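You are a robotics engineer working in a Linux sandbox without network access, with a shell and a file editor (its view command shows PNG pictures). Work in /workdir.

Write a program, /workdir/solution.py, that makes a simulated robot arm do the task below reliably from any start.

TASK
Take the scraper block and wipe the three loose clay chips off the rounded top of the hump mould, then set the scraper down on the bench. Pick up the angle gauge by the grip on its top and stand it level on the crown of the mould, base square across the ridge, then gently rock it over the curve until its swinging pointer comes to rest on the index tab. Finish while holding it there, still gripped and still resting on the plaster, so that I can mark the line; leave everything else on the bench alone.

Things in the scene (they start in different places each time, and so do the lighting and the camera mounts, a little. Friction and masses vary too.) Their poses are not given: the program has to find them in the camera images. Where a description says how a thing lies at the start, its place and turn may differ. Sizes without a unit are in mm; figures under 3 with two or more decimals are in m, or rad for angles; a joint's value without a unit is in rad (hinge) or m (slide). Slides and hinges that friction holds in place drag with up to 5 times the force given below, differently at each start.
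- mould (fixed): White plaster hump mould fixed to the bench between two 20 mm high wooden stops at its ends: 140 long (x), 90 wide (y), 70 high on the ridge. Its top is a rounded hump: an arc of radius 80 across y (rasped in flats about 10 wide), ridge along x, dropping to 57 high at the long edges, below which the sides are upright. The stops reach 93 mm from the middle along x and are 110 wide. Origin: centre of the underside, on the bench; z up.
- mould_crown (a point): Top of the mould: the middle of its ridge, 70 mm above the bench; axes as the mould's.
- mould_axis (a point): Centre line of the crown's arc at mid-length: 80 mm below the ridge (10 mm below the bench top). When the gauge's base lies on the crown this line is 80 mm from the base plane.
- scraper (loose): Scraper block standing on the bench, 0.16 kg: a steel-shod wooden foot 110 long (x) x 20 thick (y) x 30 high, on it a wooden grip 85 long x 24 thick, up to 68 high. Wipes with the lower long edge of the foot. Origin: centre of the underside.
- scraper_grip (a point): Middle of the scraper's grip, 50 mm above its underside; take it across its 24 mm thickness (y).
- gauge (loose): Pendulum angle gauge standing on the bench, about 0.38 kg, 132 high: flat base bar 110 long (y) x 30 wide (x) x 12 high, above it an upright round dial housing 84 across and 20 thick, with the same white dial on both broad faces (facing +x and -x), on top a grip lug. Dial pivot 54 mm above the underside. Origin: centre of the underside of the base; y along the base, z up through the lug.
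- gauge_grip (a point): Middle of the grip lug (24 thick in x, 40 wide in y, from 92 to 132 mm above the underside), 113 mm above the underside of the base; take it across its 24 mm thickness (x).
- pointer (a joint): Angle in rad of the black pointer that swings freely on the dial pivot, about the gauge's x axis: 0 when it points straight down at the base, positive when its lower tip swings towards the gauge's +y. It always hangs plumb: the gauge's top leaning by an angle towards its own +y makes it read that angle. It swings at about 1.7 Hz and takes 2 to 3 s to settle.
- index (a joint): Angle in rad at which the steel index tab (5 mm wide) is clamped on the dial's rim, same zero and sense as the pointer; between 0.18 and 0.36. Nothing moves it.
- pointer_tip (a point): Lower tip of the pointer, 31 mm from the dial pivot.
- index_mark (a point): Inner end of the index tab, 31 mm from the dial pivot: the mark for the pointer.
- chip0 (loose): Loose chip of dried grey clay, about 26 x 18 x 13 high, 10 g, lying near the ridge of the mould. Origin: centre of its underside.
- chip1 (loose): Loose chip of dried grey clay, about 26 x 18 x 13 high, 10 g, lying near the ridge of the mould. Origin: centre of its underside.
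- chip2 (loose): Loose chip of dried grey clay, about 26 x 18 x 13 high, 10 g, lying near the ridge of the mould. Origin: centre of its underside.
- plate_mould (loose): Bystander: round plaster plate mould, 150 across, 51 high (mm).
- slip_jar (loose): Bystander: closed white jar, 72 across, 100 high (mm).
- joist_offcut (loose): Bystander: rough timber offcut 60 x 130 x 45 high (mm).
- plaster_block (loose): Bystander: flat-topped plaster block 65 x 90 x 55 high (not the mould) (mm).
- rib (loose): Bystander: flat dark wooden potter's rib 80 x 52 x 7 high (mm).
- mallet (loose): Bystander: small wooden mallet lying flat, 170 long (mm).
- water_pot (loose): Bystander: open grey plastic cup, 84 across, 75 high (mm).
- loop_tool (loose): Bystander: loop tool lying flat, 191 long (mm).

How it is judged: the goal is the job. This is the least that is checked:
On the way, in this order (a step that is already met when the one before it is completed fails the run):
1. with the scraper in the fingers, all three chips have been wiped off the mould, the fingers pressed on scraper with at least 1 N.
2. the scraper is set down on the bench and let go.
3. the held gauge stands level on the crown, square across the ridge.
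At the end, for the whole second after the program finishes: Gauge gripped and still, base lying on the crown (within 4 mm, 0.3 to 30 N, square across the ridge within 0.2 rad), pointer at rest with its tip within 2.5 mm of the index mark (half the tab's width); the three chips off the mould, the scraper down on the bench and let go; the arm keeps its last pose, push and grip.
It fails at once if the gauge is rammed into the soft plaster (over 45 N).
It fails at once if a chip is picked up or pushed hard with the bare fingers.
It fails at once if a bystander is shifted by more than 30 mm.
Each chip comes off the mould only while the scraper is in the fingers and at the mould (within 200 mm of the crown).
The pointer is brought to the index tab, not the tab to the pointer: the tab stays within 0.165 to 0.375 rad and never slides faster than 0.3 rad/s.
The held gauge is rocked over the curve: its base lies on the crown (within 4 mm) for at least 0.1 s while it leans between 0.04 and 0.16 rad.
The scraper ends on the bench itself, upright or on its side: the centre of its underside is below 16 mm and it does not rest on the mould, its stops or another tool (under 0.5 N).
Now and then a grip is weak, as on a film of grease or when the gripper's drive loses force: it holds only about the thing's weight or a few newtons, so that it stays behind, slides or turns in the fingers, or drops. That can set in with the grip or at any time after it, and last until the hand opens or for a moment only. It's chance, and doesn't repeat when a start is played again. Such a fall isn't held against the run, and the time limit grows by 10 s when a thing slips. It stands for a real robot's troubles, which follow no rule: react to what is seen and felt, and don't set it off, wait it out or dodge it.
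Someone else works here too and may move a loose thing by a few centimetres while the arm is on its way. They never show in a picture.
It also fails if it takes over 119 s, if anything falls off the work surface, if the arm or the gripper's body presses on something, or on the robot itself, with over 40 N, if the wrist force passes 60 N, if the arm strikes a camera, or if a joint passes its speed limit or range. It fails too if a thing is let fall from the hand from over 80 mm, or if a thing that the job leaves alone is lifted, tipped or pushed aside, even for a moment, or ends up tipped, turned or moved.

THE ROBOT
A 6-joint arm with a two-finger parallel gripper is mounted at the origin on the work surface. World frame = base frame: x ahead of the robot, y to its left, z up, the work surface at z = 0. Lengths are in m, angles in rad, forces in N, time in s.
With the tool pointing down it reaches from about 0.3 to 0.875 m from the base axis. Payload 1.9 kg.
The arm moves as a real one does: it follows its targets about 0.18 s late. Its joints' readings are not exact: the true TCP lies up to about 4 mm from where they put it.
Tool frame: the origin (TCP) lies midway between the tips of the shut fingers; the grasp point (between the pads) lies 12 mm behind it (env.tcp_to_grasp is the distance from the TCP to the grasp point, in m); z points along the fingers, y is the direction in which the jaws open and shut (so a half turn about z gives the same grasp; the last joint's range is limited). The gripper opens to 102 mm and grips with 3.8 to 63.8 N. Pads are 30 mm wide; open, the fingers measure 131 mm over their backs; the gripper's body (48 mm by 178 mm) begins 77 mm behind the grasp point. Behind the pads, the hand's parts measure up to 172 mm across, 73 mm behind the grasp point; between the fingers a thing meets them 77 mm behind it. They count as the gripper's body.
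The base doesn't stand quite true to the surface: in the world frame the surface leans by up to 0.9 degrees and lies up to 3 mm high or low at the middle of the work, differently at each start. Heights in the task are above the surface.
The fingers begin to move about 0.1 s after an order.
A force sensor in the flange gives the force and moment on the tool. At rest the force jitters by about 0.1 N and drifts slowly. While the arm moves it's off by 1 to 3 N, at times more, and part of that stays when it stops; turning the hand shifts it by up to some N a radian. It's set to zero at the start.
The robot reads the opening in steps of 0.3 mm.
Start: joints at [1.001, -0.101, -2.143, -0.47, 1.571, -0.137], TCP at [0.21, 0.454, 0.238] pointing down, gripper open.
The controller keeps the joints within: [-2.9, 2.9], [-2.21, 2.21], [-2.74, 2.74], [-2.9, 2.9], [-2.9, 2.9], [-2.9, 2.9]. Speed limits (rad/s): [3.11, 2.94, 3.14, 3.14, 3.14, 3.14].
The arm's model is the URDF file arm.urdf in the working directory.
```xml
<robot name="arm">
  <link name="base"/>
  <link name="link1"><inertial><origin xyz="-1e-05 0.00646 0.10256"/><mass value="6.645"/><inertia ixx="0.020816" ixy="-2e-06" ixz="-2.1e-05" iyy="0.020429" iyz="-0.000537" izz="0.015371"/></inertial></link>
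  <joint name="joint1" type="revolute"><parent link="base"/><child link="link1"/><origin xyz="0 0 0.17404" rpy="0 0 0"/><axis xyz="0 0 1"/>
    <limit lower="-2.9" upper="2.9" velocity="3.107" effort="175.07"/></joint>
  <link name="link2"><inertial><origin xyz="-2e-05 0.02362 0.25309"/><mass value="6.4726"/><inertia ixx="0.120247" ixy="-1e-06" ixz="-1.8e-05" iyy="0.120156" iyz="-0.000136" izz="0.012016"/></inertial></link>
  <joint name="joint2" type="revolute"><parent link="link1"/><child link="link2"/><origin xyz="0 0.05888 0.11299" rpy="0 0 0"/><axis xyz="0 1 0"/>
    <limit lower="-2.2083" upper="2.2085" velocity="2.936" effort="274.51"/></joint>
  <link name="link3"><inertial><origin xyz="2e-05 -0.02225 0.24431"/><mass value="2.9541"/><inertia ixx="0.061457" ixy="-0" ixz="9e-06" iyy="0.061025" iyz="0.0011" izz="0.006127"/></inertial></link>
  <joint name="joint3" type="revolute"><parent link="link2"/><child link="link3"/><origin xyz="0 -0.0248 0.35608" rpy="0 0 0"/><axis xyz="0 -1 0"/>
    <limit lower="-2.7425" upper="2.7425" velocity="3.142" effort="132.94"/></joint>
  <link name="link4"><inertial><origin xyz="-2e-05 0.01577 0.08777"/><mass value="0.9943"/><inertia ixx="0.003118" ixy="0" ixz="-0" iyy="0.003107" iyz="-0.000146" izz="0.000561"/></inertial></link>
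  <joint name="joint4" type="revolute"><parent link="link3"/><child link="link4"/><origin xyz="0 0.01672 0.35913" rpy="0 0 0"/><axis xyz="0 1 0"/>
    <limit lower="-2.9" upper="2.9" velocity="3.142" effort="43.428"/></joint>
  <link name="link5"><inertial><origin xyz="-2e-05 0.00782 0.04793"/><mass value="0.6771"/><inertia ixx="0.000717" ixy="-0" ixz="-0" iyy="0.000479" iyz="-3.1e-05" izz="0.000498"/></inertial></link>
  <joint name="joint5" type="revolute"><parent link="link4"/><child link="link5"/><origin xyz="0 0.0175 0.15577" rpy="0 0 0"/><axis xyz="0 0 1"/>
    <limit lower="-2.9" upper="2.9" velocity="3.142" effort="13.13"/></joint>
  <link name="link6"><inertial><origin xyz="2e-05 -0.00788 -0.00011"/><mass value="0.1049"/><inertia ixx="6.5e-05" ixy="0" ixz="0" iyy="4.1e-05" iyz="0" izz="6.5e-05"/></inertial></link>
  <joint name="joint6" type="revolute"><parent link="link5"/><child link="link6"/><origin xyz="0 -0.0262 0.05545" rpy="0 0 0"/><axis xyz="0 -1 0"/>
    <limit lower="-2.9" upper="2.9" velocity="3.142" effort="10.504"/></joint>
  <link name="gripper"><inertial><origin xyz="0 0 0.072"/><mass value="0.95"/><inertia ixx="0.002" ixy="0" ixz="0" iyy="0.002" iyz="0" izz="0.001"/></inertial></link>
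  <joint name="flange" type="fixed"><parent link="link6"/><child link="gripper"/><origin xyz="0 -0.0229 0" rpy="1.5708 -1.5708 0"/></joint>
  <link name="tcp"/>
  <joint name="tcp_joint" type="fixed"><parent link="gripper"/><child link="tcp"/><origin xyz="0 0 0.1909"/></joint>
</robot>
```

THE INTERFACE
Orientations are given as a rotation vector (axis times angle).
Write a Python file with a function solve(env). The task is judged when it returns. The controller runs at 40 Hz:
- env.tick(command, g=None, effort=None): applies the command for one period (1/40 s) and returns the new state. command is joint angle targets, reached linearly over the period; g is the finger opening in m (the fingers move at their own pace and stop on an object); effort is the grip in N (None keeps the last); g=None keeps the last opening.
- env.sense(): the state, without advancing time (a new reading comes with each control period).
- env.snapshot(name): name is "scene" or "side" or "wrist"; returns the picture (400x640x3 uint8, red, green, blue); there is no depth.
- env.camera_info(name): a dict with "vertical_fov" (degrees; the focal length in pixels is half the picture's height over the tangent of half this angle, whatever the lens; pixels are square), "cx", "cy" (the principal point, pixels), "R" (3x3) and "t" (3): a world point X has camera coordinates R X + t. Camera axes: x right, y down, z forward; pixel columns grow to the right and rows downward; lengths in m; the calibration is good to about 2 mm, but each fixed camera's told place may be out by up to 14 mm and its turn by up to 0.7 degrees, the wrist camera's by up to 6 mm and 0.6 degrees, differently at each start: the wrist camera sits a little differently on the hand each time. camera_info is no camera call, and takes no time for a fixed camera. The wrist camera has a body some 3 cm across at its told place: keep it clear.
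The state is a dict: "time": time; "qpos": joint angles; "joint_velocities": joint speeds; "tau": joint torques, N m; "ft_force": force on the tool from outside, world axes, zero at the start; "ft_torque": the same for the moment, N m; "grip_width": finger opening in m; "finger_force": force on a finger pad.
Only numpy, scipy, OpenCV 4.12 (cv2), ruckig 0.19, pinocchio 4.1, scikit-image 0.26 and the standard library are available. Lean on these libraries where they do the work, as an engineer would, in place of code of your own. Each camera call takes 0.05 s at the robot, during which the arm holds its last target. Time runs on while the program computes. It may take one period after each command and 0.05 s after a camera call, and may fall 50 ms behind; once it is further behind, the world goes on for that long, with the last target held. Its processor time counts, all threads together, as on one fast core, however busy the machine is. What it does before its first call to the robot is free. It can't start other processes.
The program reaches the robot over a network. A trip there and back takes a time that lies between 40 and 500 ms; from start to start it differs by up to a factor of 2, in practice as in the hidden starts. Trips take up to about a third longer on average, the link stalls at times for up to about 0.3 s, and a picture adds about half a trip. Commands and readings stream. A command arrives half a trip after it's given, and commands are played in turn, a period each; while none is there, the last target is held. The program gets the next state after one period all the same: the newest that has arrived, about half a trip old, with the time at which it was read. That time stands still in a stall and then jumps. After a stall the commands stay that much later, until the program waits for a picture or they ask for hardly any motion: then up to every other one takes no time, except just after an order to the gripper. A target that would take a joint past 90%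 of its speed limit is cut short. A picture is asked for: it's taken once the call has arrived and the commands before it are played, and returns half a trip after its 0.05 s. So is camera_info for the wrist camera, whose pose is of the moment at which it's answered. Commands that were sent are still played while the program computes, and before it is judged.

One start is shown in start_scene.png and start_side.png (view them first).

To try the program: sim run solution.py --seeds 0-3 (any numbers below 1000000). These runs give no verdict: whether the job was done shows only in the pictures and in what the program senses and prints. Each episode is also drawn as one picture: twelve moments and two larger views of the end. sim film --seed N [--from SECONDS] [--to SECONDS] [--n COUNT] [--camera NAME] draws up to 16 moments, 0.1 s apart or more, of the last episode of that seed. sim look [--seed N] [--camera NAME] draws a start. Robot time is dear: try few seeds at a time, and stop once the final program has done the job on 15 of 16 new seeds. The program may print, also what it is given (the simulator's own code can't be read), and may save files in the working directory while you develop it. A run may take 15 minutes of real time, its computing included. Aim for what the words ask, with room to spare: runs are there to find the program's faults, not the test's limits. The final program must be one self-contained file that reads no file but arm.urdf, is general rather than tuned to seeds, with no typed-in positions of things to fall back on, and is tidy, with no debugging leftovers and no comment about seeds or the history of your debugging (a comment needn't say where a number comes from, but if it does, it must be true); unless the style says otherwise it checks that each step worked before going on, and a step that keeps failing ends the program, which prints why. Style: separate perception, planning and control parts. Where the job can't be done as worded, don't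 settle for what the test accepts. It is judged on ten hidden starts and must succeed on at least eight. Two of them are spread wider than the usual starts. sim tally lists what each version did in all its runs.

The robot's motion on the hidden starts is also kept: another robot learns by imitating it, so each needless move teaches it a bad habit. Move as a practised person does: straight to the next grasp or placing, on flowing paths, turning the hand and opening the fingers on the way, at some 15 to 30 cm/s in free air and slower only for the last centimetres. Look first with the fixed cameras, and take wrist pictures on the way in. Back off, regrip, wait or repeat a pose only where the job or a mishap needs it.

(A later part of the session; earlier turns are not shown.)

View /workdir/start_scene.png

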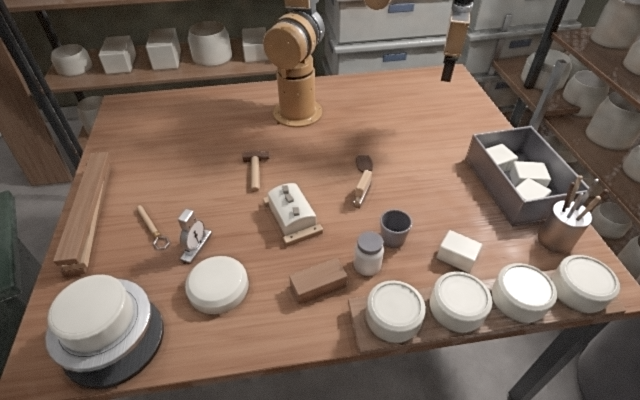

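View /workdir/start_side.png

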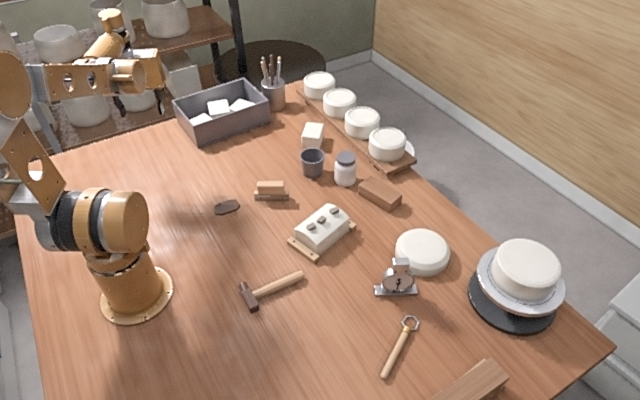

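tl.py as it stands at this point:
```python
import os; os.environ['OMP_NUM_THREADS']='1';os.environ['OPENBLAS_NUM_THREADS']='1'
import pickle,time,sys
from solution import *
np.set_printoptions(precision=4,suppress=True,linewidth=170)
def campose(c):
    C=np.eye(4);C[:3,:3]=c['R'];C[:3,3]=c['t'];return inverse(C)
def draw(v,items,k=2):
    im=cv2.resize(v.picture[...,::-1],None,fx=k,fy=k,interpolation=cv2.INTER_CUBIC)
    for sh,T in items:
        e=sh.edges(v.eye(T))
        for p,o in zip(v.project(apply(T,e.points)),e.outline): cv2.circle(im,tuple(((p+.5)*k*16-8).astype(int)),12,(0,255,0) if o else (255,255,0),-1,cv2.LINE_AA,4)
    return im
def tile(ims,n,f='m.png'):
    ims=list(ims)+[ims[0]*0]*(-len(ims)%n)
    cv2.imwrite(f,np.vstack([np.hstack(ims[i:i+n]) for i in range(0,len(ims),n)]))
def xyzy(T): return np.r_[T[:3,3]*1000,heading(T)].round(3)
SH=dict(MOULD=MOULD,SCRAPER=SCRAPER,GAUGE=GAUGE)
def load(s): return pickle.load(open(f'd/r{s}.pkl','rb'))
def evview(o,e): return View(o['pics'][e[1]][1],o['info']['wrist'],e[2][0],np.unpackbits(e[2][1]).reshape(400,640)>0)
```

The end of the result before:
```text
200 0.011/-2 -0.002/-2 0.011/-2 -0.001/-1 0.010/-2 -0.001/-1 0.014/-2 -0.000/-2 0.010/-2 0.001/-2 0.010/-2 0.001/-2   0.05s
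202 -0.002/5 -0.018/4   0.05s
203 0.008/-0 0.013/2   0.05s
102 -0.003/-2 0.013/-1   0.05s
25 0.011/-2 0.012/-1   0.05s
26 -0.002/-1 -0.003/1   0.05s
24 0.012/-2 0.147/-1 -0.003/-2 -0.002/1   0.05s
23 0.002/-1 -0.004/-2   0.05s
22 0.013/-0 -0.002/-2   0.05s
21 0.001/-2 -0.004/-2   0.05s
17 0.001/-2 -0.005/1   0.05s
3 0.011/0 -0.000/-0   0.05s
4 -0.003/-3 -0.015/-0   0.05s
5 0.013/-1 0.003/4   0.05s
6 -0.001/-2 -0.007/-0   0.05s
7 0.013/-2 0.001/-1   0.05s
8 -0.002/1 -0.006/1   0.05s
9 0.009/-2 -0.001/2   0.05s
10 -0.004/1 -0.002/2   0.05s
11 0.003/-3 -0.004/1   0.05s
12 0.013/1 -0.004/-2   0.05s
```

```bash
cd /workdir && awk 'length>120' solution.py; md5sum solution.py; sim run solution.py --seeds 300-303
```

```text
167ca13e5e8cccccf49b37d821c98818  solution.py
seed 300: ran (43.92 s, 2.83 s of it while the program computed)
  peaks (forces smoothed over 0.04 s; joint_speed as a share of its limit): {'wrist_N': 12.3, 'joint_speed': 0.59}; upsets: ['scraper was moved 15 mm at 7.0 s']
  printed:
     19.5 s  the mould is clear
     23.8 s  the scraper is on the bench
     42.3 s  the gauge rests on the crown, leaning 0.25 rad; mark the line
seed 301: ran (52.66 s, 3.01 s of it while the program computed)
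  peaks (forces smoothed over 0.04 s; joint_speed as a share of its limit): {'wrist_N': 14.31, 'joint_speed': 0.5}; upsets: ['scraper was moved 23 mm at 6.1 s']
  printed:
      9.7 s  mishap: the grip has gone weak
     10.2 s  mishap: the load slipped out of the fingers
     22.9 s  the mould is clear
     28.0 s  the scraper is on the bench
     36.1 s  mishap: the grip has gone weak
     51.2 s  the gauge rests on the crown, leaning 0.23 rad; mark the line
seed 302: ran (41.24 s, 2.8 s of it while the program computed)
  peaks (forces smoothed over 0.04 s; joint_speed as a share of its limit): {'wrist_N': 15.09, 'joint_speed': 0.61}; upsets: ['scraper was moved 35 mm at 6.6 s']
  printed:
     18.2 s  the mould is clear
     22.8 s  the scraper is on the bench
     39.7 s  the gauge rests on the crown, leaning 0.30 rad; mark the line
seed 303: ran (38.1 s, 2.92 s of it while the program computed)
  peaks (forces smoothed over 0.04 s; joint_speed as a share of its limit): {'wrist_N': 14.54, 'joint_speed': 0.4}
  printed:
     15.8 s  the mould is clear
     20.2 s  the scraper is on the bench
     36.6 s  the gauge rests on the crown, leaning 0.30 rad; mark the line
seed 300 drawn, picture: /workdir/pics/film_100_300.png
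seed 301 drawn, picture: /workdir/pics/film_100_301.png
seed 302 drawn, picture: /workdir/pics/film_100_302.png
seed 303 drawn, picture: /workdir/pics/film_100_303.png
4 run
```

```bash
cd /workdir && sim run solution.py --seeds 304-307 | tee f2.txt | grep -v drawn; sim run solution.py --seeds 308-311 | tee f3.txt | grep -v drawn
```

```text
seed 304: ran (51.18 s, 3.27 s of it while the program computed)
  peaks (forces smoothed over 0.04 s; joint_speed as a share of its limit): {'wrist_N': 17.46, 'joint_speed': 0.33}
  printed:
      8.6 s  mishap: the grip has gone weak
     26.6 s  the mould is clear
     31.1 s  the scraper is on the bench
     49.6 s  the gauge rests on the crown, leaning 0.28 rad; mark the line
seed 305: ran (43.09 s, 3.14 s of it while the program computed)
  peaks (forces smoothed over 0.04 s; joint_speed as a share of its limit): {'wrist_N': 12.14, 'joint_speed': 0.42}; upsets: ['scraper was moved 32 mm at 6.6 s']
  printed:
     18.3 s  the mould is clear
     22.5 s  the scraper is on the bench
     41.6 s  the gauge rests on the crown, leaning 0.36 rad; mark the line
seed 306: ran (41.59 s, 3.05 s of it while the program computed)
  peaks (forces smoothed over 0.04 s; joint_speed as a share of its limit): {'wrist_N': 13.69, 'joint_speed': 0.65}; upsets: ['scraper was moved 31 mm at 6.3 s']
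  printed:
     18.8 s  the mould is clear
     23.2 s  the scraper is on the bench
     40.0 s  the gauge rests on the crown, leaning 0.20 rad; mark the line
seed 307: ran (44.51 s, 3.0 s of it while the program computed)
  peaks (forces smoothed over 0.04 s; joint_speed as a share of its limit): {'wrist_N': 17.76, 'joint_speed': 0.54}
  printed:
     19.1 s  the mould is clear
     24.0 s  the scraper is on the bench
     43.0 s  the gauge rests on the crown, leaning 0.27 rad; mark the line
4 run
seed 308: ran (40.93 s, 3.09 s of it while the program computed)
  peaks (forces smoothed over 0.04 s; joint_speed as a share of its limit): {'wrist_N': 15.17, 'joint_speed': 0.42}; upsets: ['scraper was moved 21 mm at 4.9 s']
  printed:
     17.9 s  the mould is clear
     21.8 s  the scraper is on the bench
     39.4 s  the gauge rests on the crown, leaning 0.30 rad; mark the line
seed 309: ran (43.28 s, 3.1 s of it while the program computed)
  peaks (forces smoothed over 0.04 s; joint_speed as a share of its limit): {'wrist_N': 13.05, 'joint_speed': 0.47}
  printed:
     18.9 s  the mould is clear
     23.6 s  the scraper is on the bench
     41.8 s  the gauge rests on the crown, leaning 0.35 rad; mark the line
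seed 310: ran (44.93 s, 3.17 s of it while the program computed)
  peaks (forces smoothed over 0.04 s; joint_speed as a share of its limit): {'wrist_N': 13.29, 'joint_speed': 0.66}
  printed:
     20.2 s  the mould is clear
     25.2 s  the scraper is on the bench
     43.3 s  the gauge rests on the crown, leaning 0.20 rad; mark the line
seed 311: ran (39.72 s, 3.26 s of it while the program computed)
  peaks (forces smoothed over 0.04 s; joint_speed as a share of its limit): {'wrist_N': 13.52, 'joint_speed': 0.46}
  printed:
     16.1 s  the mould is clear
     19.8 s  the scraper is on the bench
     38.2 s  the gauge rests on the crown, leaning 0.22 rad; mark the line
4 run
```

```bash
cd /workdir && sim run solution.py --seeds 312-315 | tee f4.txt | grep -v drawn; cat > fin.py <<'EOF'
from tl import *
import subprocess,glob
def frame(s,t,cam):
    out=subprocess.run(f'sim film --seed {s} --from {t} --to {t+0.1} --n 1 --camera {cam}',shell=True,capture_output=True,text=True).stdout
    return cv2.imread(out.split()[-1])[:450,:600]
T={300:43.92,301:52.66,302:41.24,303:38.1}
import re
for f in ('f2.txt','f3.txt','f4.txt'):
    for m in re.finditer(r'seed (\d+): ran \(([\d.]+)',open(f).read()):T[int(m[1])]=float(m[2])
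pickle.dump({s:(frame(s,0.0,'scene'),frame(s,t-0.15,'scene'),frame(s,t-0.15,'wrist')) for s,t in T.items()},open('d/fin.pkl','wb'))
EOF
python fin.py; cat > fin2.py <<'EOF'
from tl import *
D=pickle.load(open('d/fin.pkl','rb'));c=load(200)['info']['scene'];z=[];df=[];w=[]
lens=dict(c,cx=299.5,cy=224.5)
for s,(a,b,wr) in D.items():
    va=View(np.ascontiguousarray(a[...,::-1]),lens,campose(c));vb=View(np.ascontiguousarray(b[...,::-1]),lens,campose(c))
    M=find_on_bench([va],MOULD,slack=0)[0][1];u=vb.project(apply(M,(0,0,.115))).round().astype(int)
    im=cv2.resize(b[u[1]-24:u[1]+24,u[0]-26:u[0]+26],None,fx=9,fy=9,interpolation=cv2.INTER_LANCZOS4)
    cv2.putText(im,str(s),(3,18),0,.6,(0,0,255),2);z.append(im)
    d=cv2.absdiff(a,b).max(2);o=(b*.6).astype(np.uint8);o[d>35]=(0,255,255);o=o[130:400,60:540].copy();cv2.putText(o,str(s),(3,18),0,.6,(0,0,255),2);df.append(o)
    w.append(cv2.resize(wr[:330],(480,264)))
tile(z,4,'m.png');tile(df,4,'m2.png');tile(w,4,'m3.png')
EOF
python fin2.py
```

View /workdir/m.png

View /workdir/m2.png

View /workdir/m3.png

```text
seed 312: ran (40.5 s, 3.03 s of it while the program computed)
  peaks (forces smoothed over 0.04 s; joint_speed as a share of its limit): {'wrist_N': 11.87, 'joint_speed': 0.48}; upsets: ['scraper was moved 31 mm at 5.0 s']
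  printed:
     16.4 s  the mould is clear
     20.4 s  the scraper is on the bench
     39.0 s  the gauge rests on the crown, leaning 0.31 rad; mark the line
seed 313: ran (40.53 s, 3.08 s of it while the program computed)
  peaks (forces smoothed over 0.04 s; joint_speed as a share of its limit): {'wrist_N': 10.73, 'joint_speed': 0.53}; upsets: ['scraper was moved 16 mm at 6.4 s']
  printed:
     18.2 s  the mould is clear
     22.2 s  the scraper is on the bench
     39.0 s  the gauge rests on the crown, leaning 0.35 rad; mark the line
seed 314: ran (41.53 s, 2.95 s of it while the program computed)
  peaks (forces smoothed over 0.04 s; joint_speed as a share of its limit): {'wrist_N': 11.14, 'joint_speed': 0.52}; upsets: ['scraper was moved 18 mm at 6.6 s']
  printed:
     18.2 s  the mould is clear
     22.5 s  the scraper is on the bench
     40.0 s  the gauge rests on the crown, leaning 0.20 rad; mark the line
seed 315: ran (42.74 s, 3.15 s of it while the program computed)
  peaks (forces smoothed over 0.04 s; joint_speed as a share of its limit): {'wrist_N': 10.54, 'joint_speed': 0.47}
  printed:
     19.0 s  the mould is clear
     23.3 s  the scraper is on the bench
     41.2 s  the gauge rests on the crown, leaning 0.30 rad; mark the line
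4 run
```

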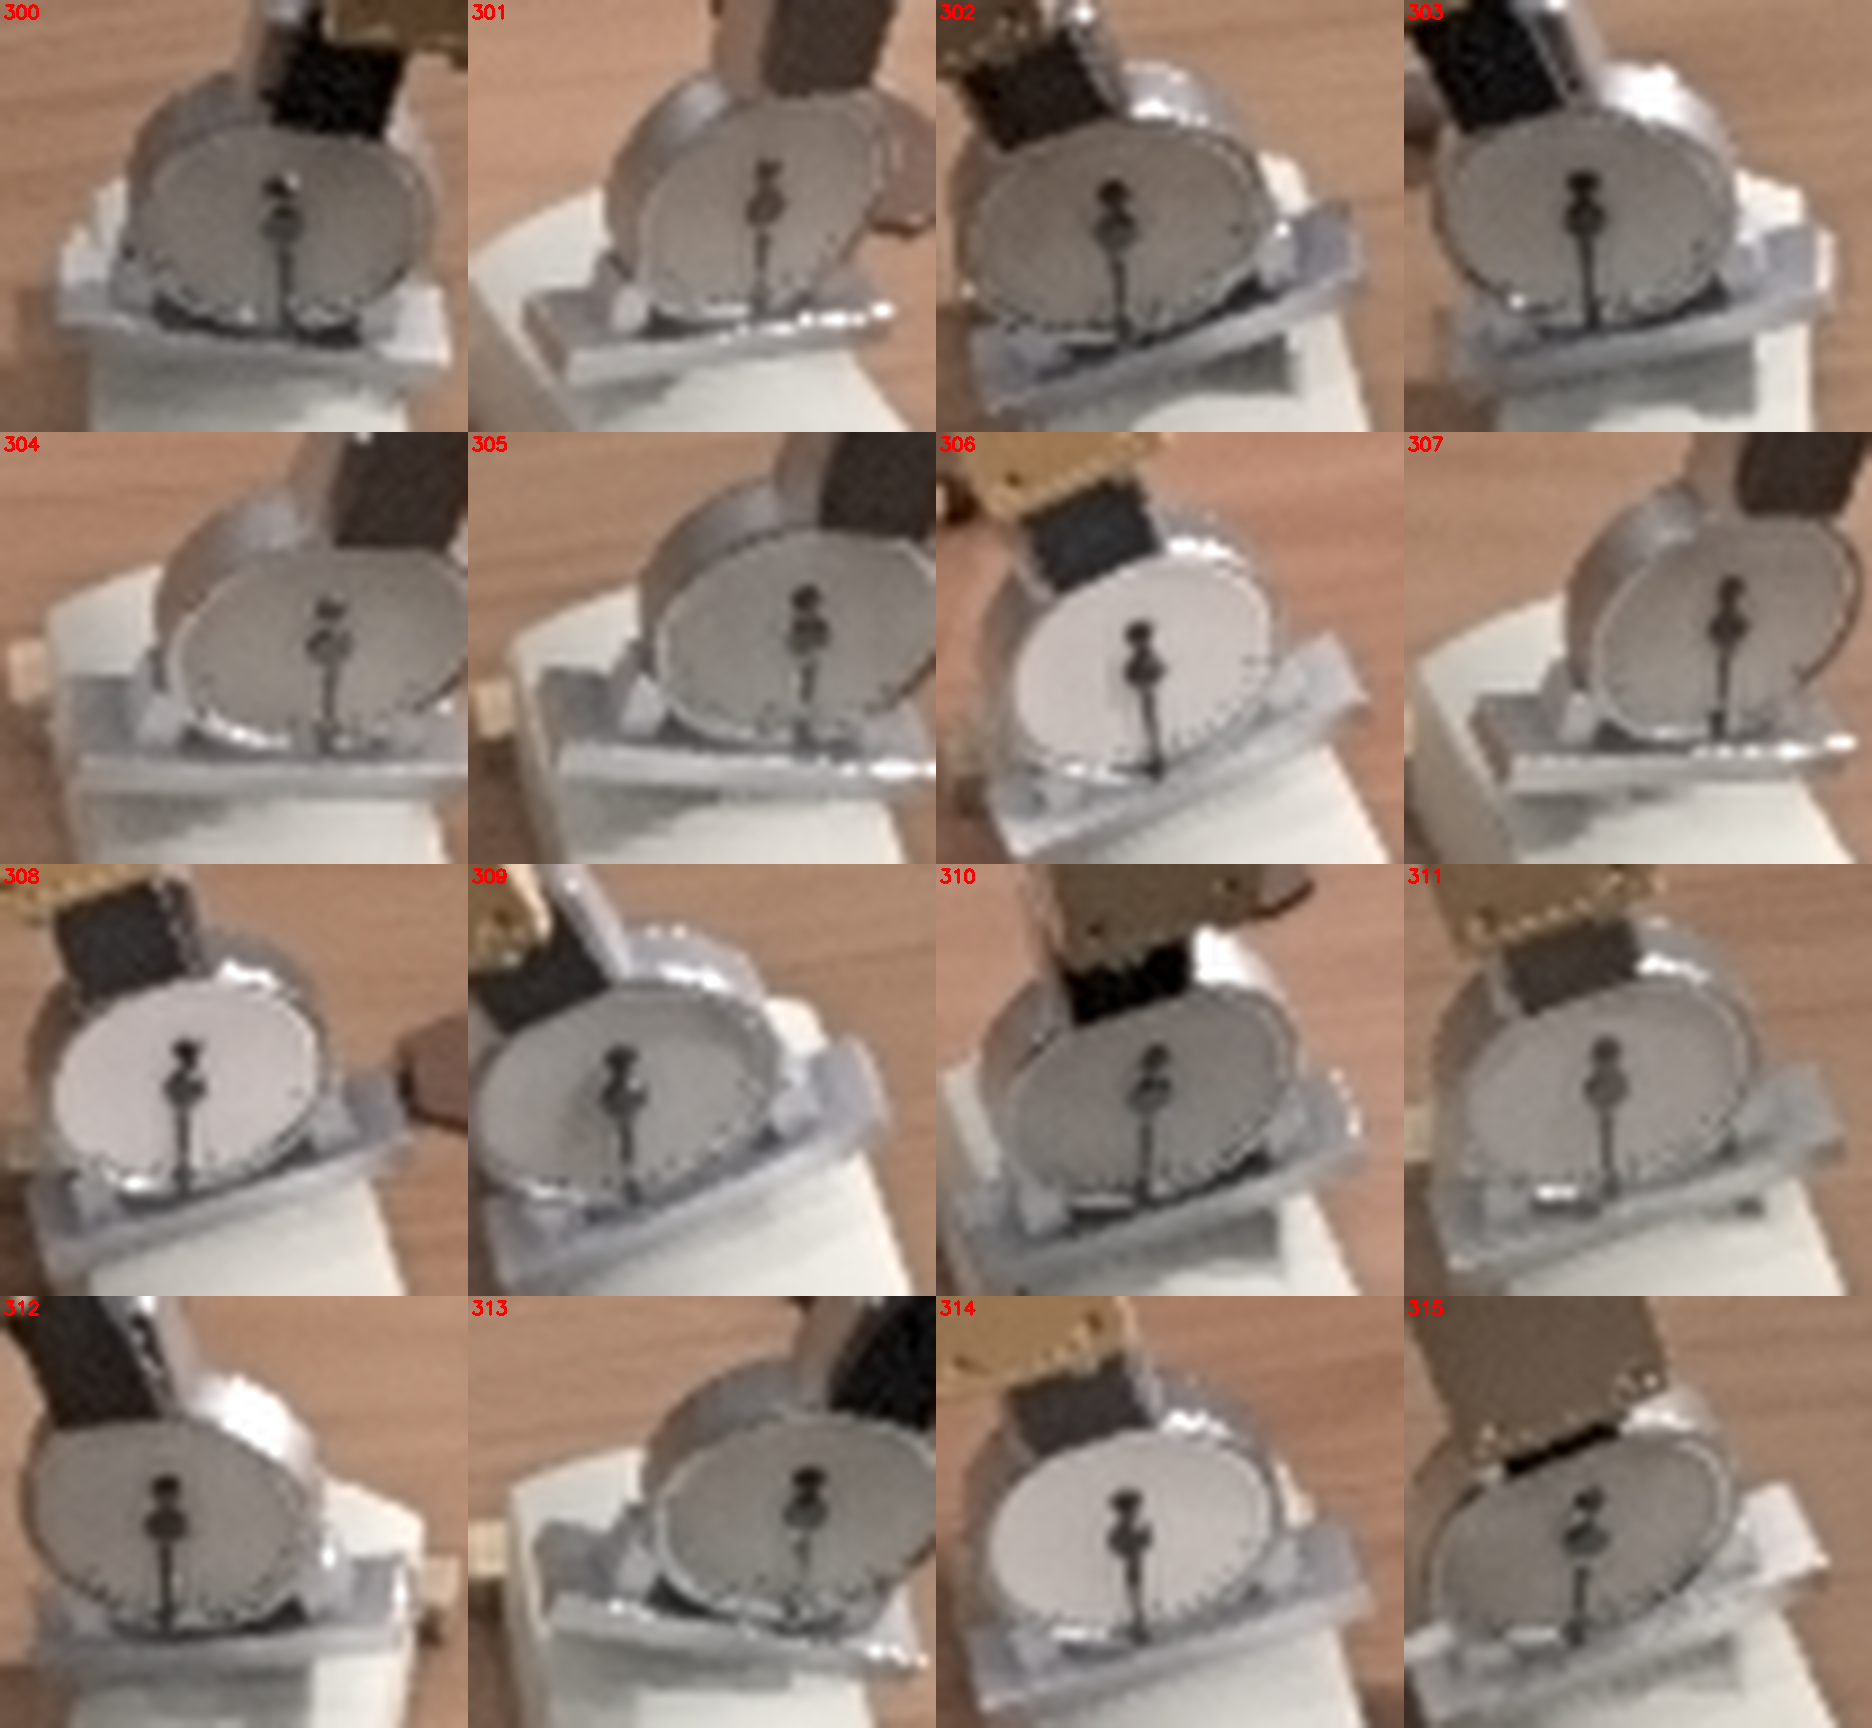

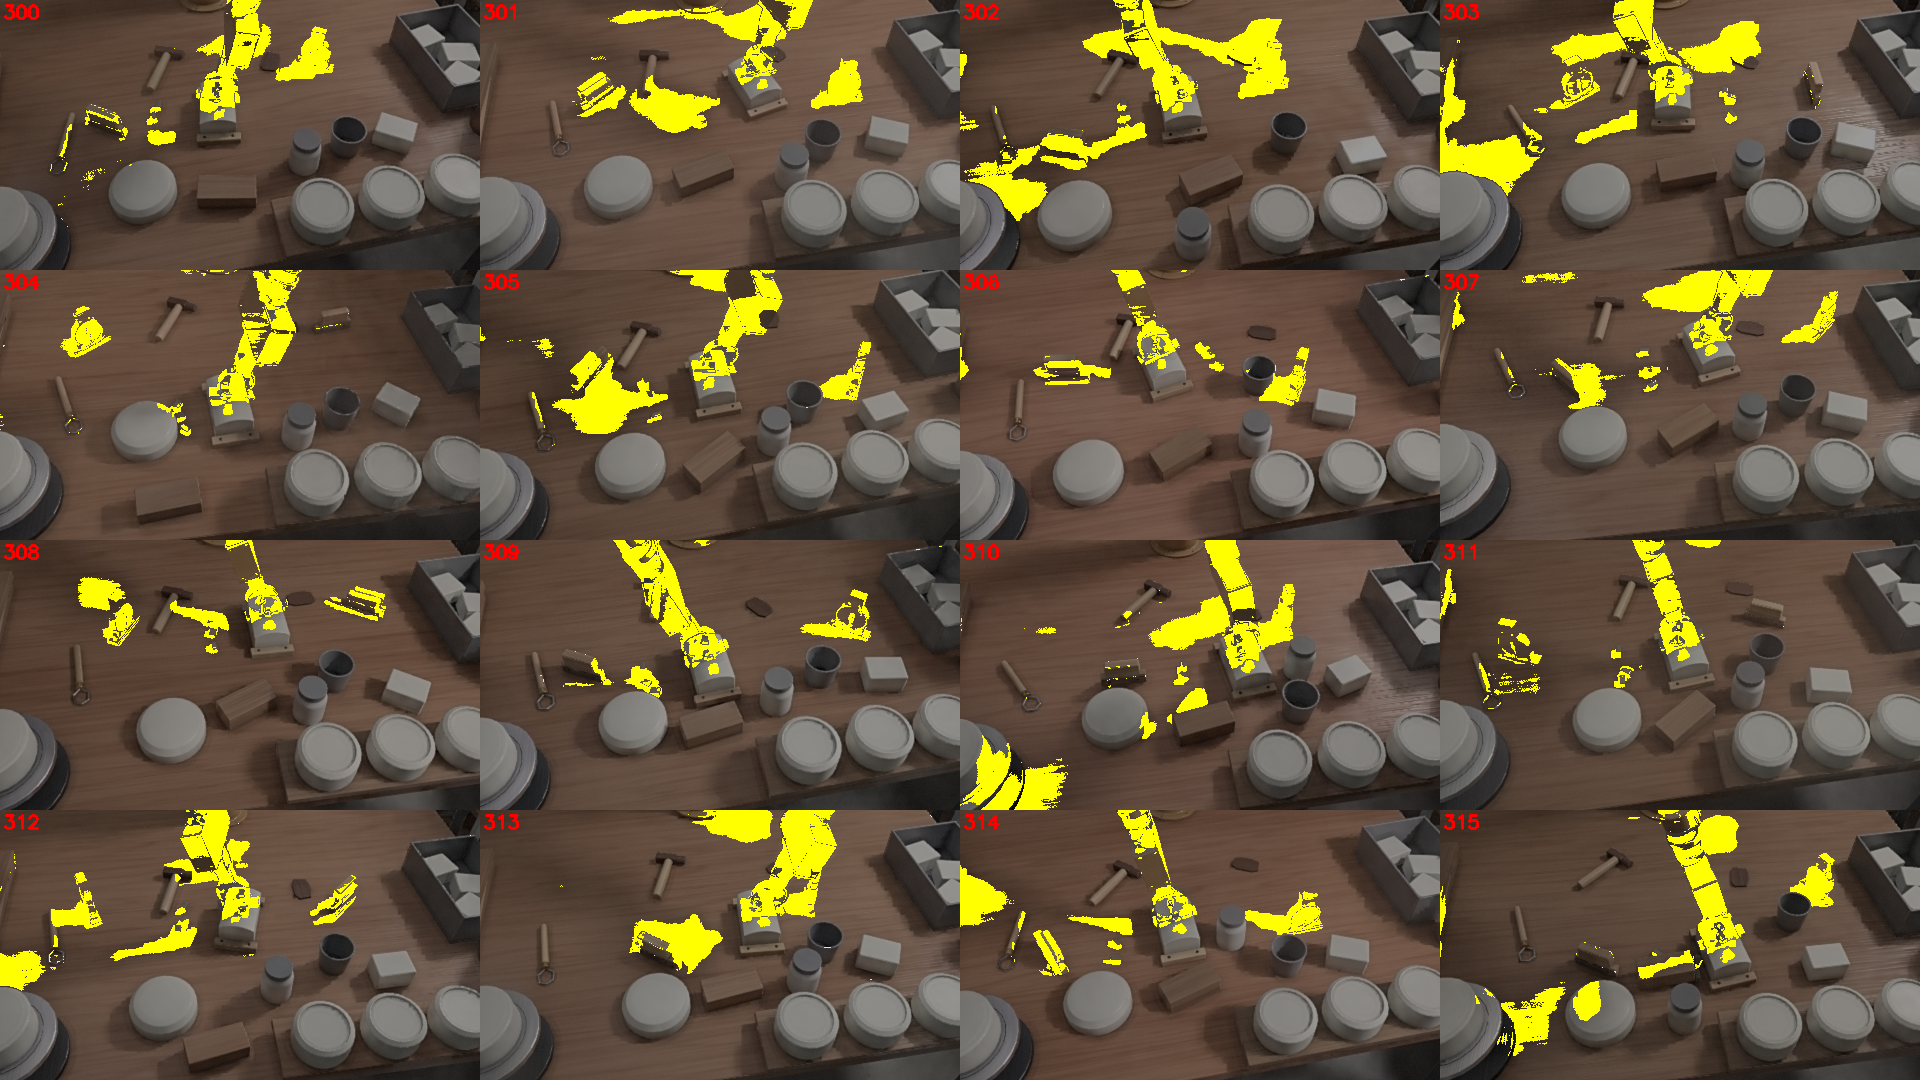

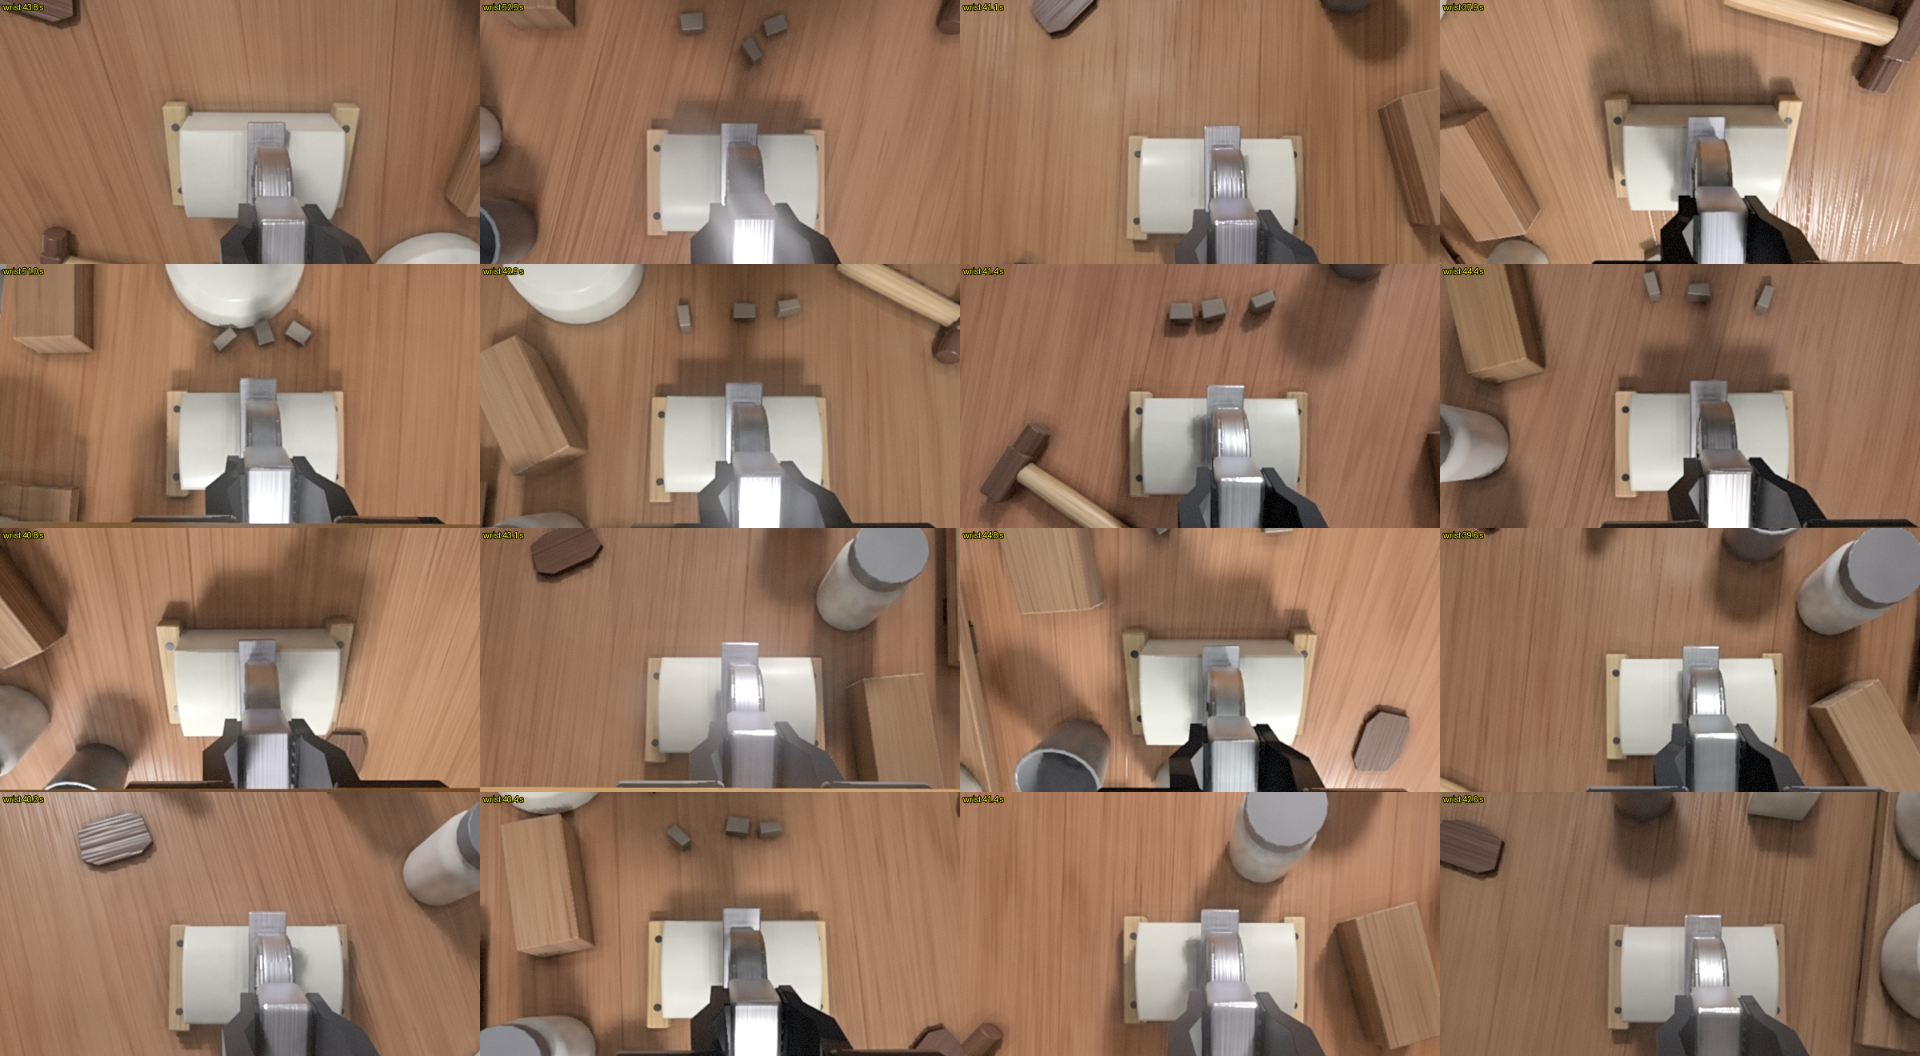

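```bash
cd /workdir && python - <<'EOF'
from tl import *
D=pickle.load(open('d/fin.pkl','rb'));ims=[]
for s in (300,301,302,303,305,307,311,314):
    a,b,_=D[s];im=np.hstack([x[170:320,80:270] for x in(a,b)]);im=cv2.resize(im,None,fx=2.4,fy=2.4,interpolation=cv2.INTER_CUBIC);cv2.putText(im,f'{s} start | end',(3,18),0,.6,(0,0,255),2);ims.append(im)
tile(ims,2)
EOF
sim tally | tail -14; md5sum solution.py; grep -n -i -E "DBG|seed|debug|pickle" solution.py; grep -n "open(" solution.py; wc -l solution.py
```

View /workdir/m.png

```text
versions 1-27: 70 runs
version 28, dev.py: 1 runs, on seeds 25; peak wrist force 15 N, highest fall 30 mm, largest shift of a thing to be left alone 0 mm
version 29, dev.py: 1 runs, on seeds 26; peak wrist force 9 N, highest fall 35 mm, largest shift of a thing to be left alone 0 mm
version 30, dev.py: 1 runs, on seeds 25; peak wrist force 15 N, highest fall 28 mm, largest shift of a thing to be left alone 0 mm
version 31, dev.py: 1 runs, on seeds 24; peak wrist force 23 N, highest fall 32 mm, largest shift of a thing to be left alone 0 mm
version 32, solution.py: 4 runs, on seeds 100-103; peak wrist force 16 N, highest fall 36 mm, largest shift of a thing to be left alone 0 mm
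version 33, dev.py: 1 runs, on seeds 102; peak wrist force 17 N, highest fall 36 mm, largest shift of a thing to be left alone 0 mm
version 34, dev.py: 1 runs, on seeds 25; peak wrist force 15 N, highest fall 34 mm, largest shift of a thing to be left alone 0 mm
version 35, dev.py: 1 runs, on seeds 9; peak wrist force 15 N, highest fall 26 mm, largest shift of a thing to be left alone 0 mm
version 36, dev.py: 1 runs, on seeds 5; peak wrist force 13 N, highest fall 34 mm, largest shift of a thing to be left alone 0 mm
version 37, dev.py: 6 runs, on seeds 5,9,25,200,202-203; peak wrist force 19 N, highest fall 36 mm, largest shift of a thing to be left alone 0 mm
version 38, solution.py: 8 runs, on seeds 200-207; peak wrist force 22 N, highest fall 36 mm, largest shift of a thing to be left alone 0 mm
version 39, solution.py as it stands: 16 runs, on seeds 300-315; peak wrist force 18 N, highest fall 35 mm, largest shift of a thing to be left alone 0 mm
167ca13e5e8cccccf49b37d821c98818  solution.py
1131:    def open(self, opening):
1271:            self.arm.open(opening)
1310:                arm.open(OPENING)
1410:        arm.open(opening)
1585 solution.py
```

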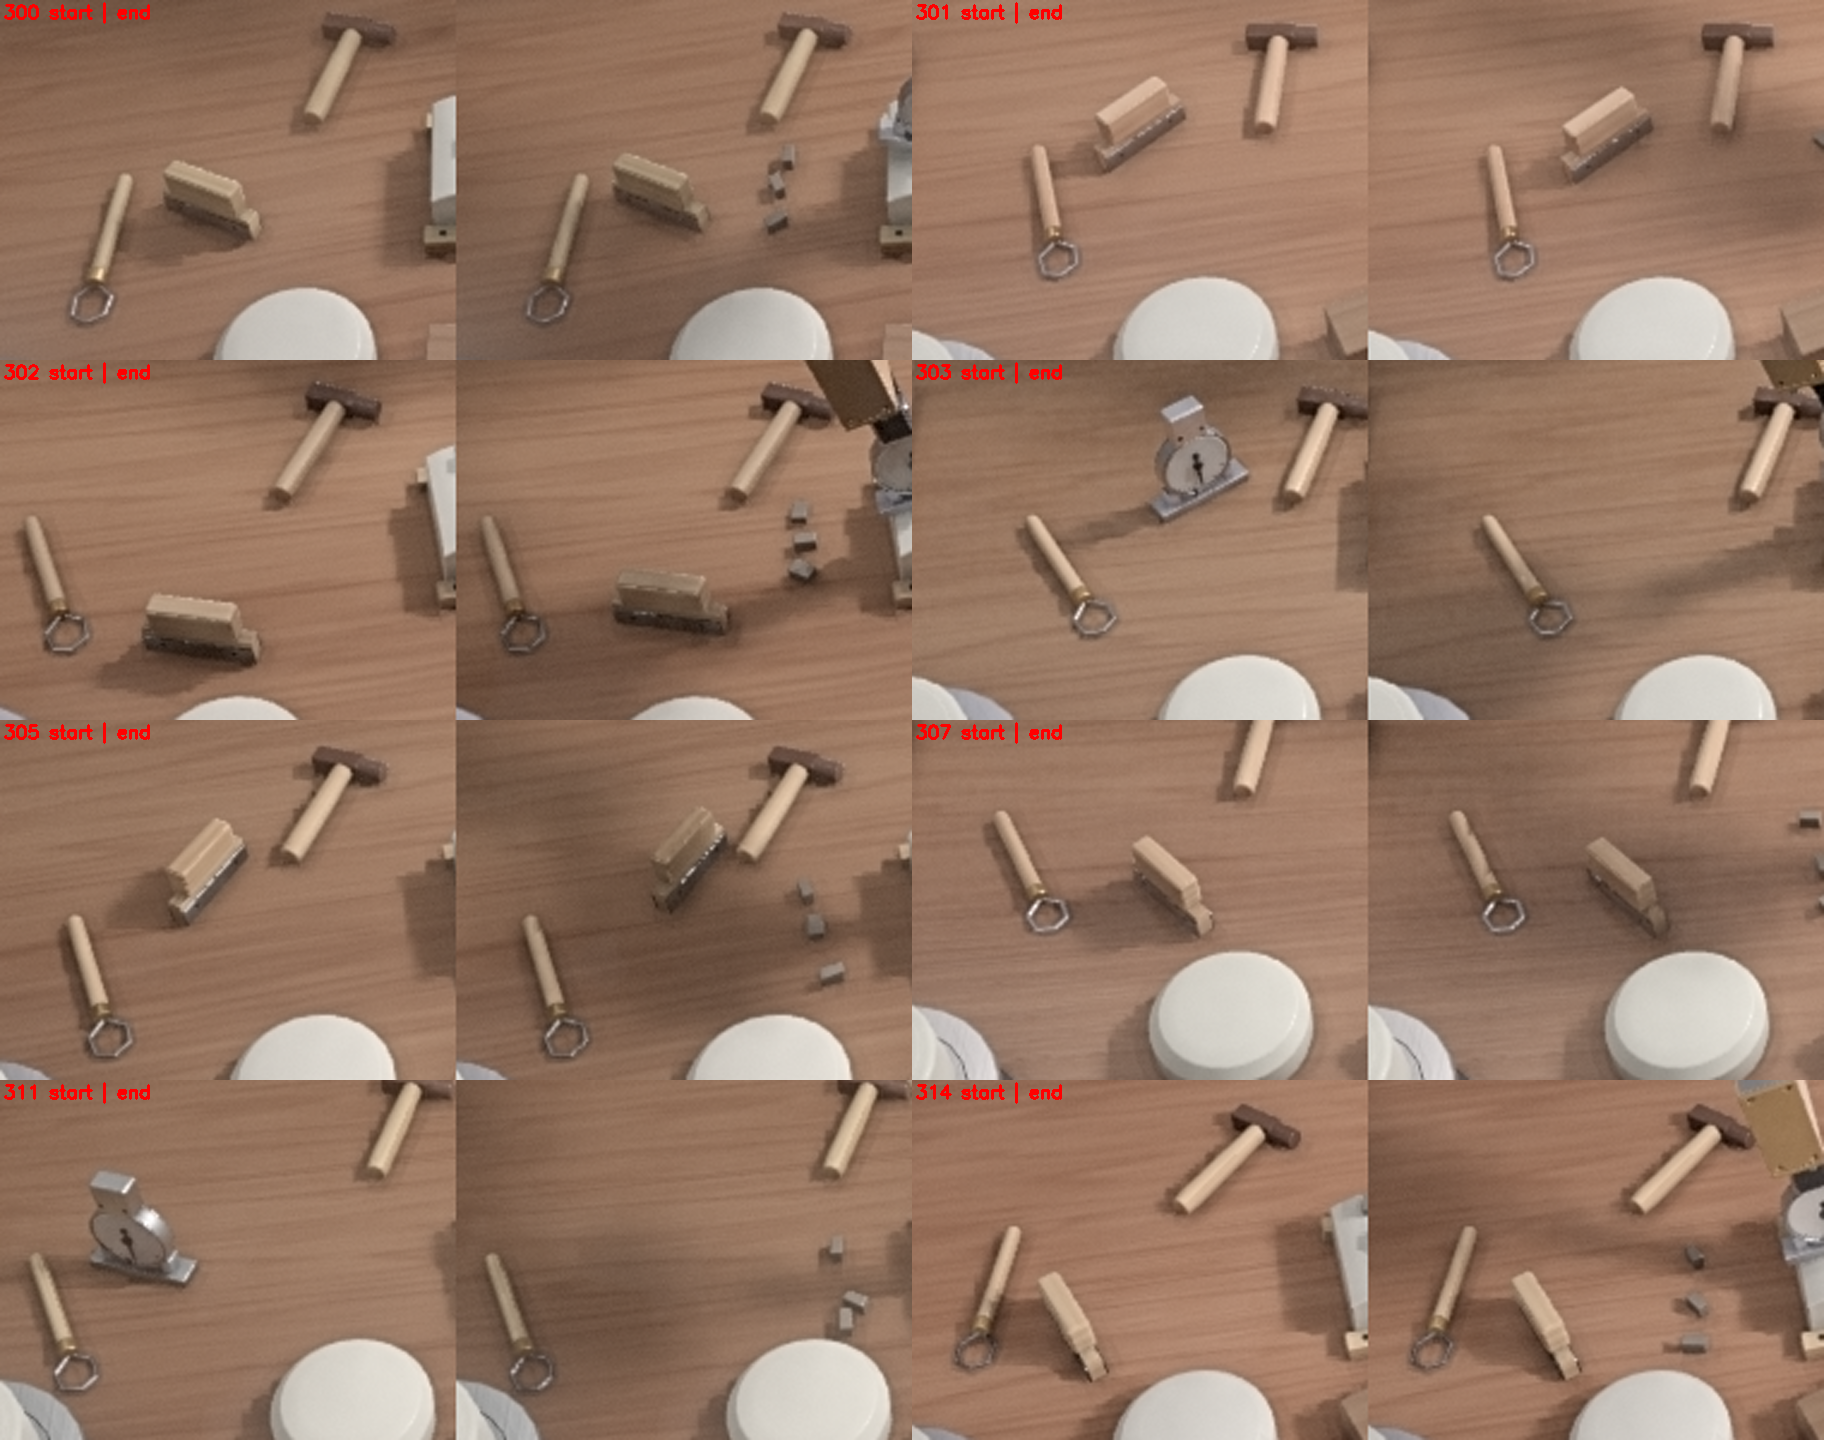

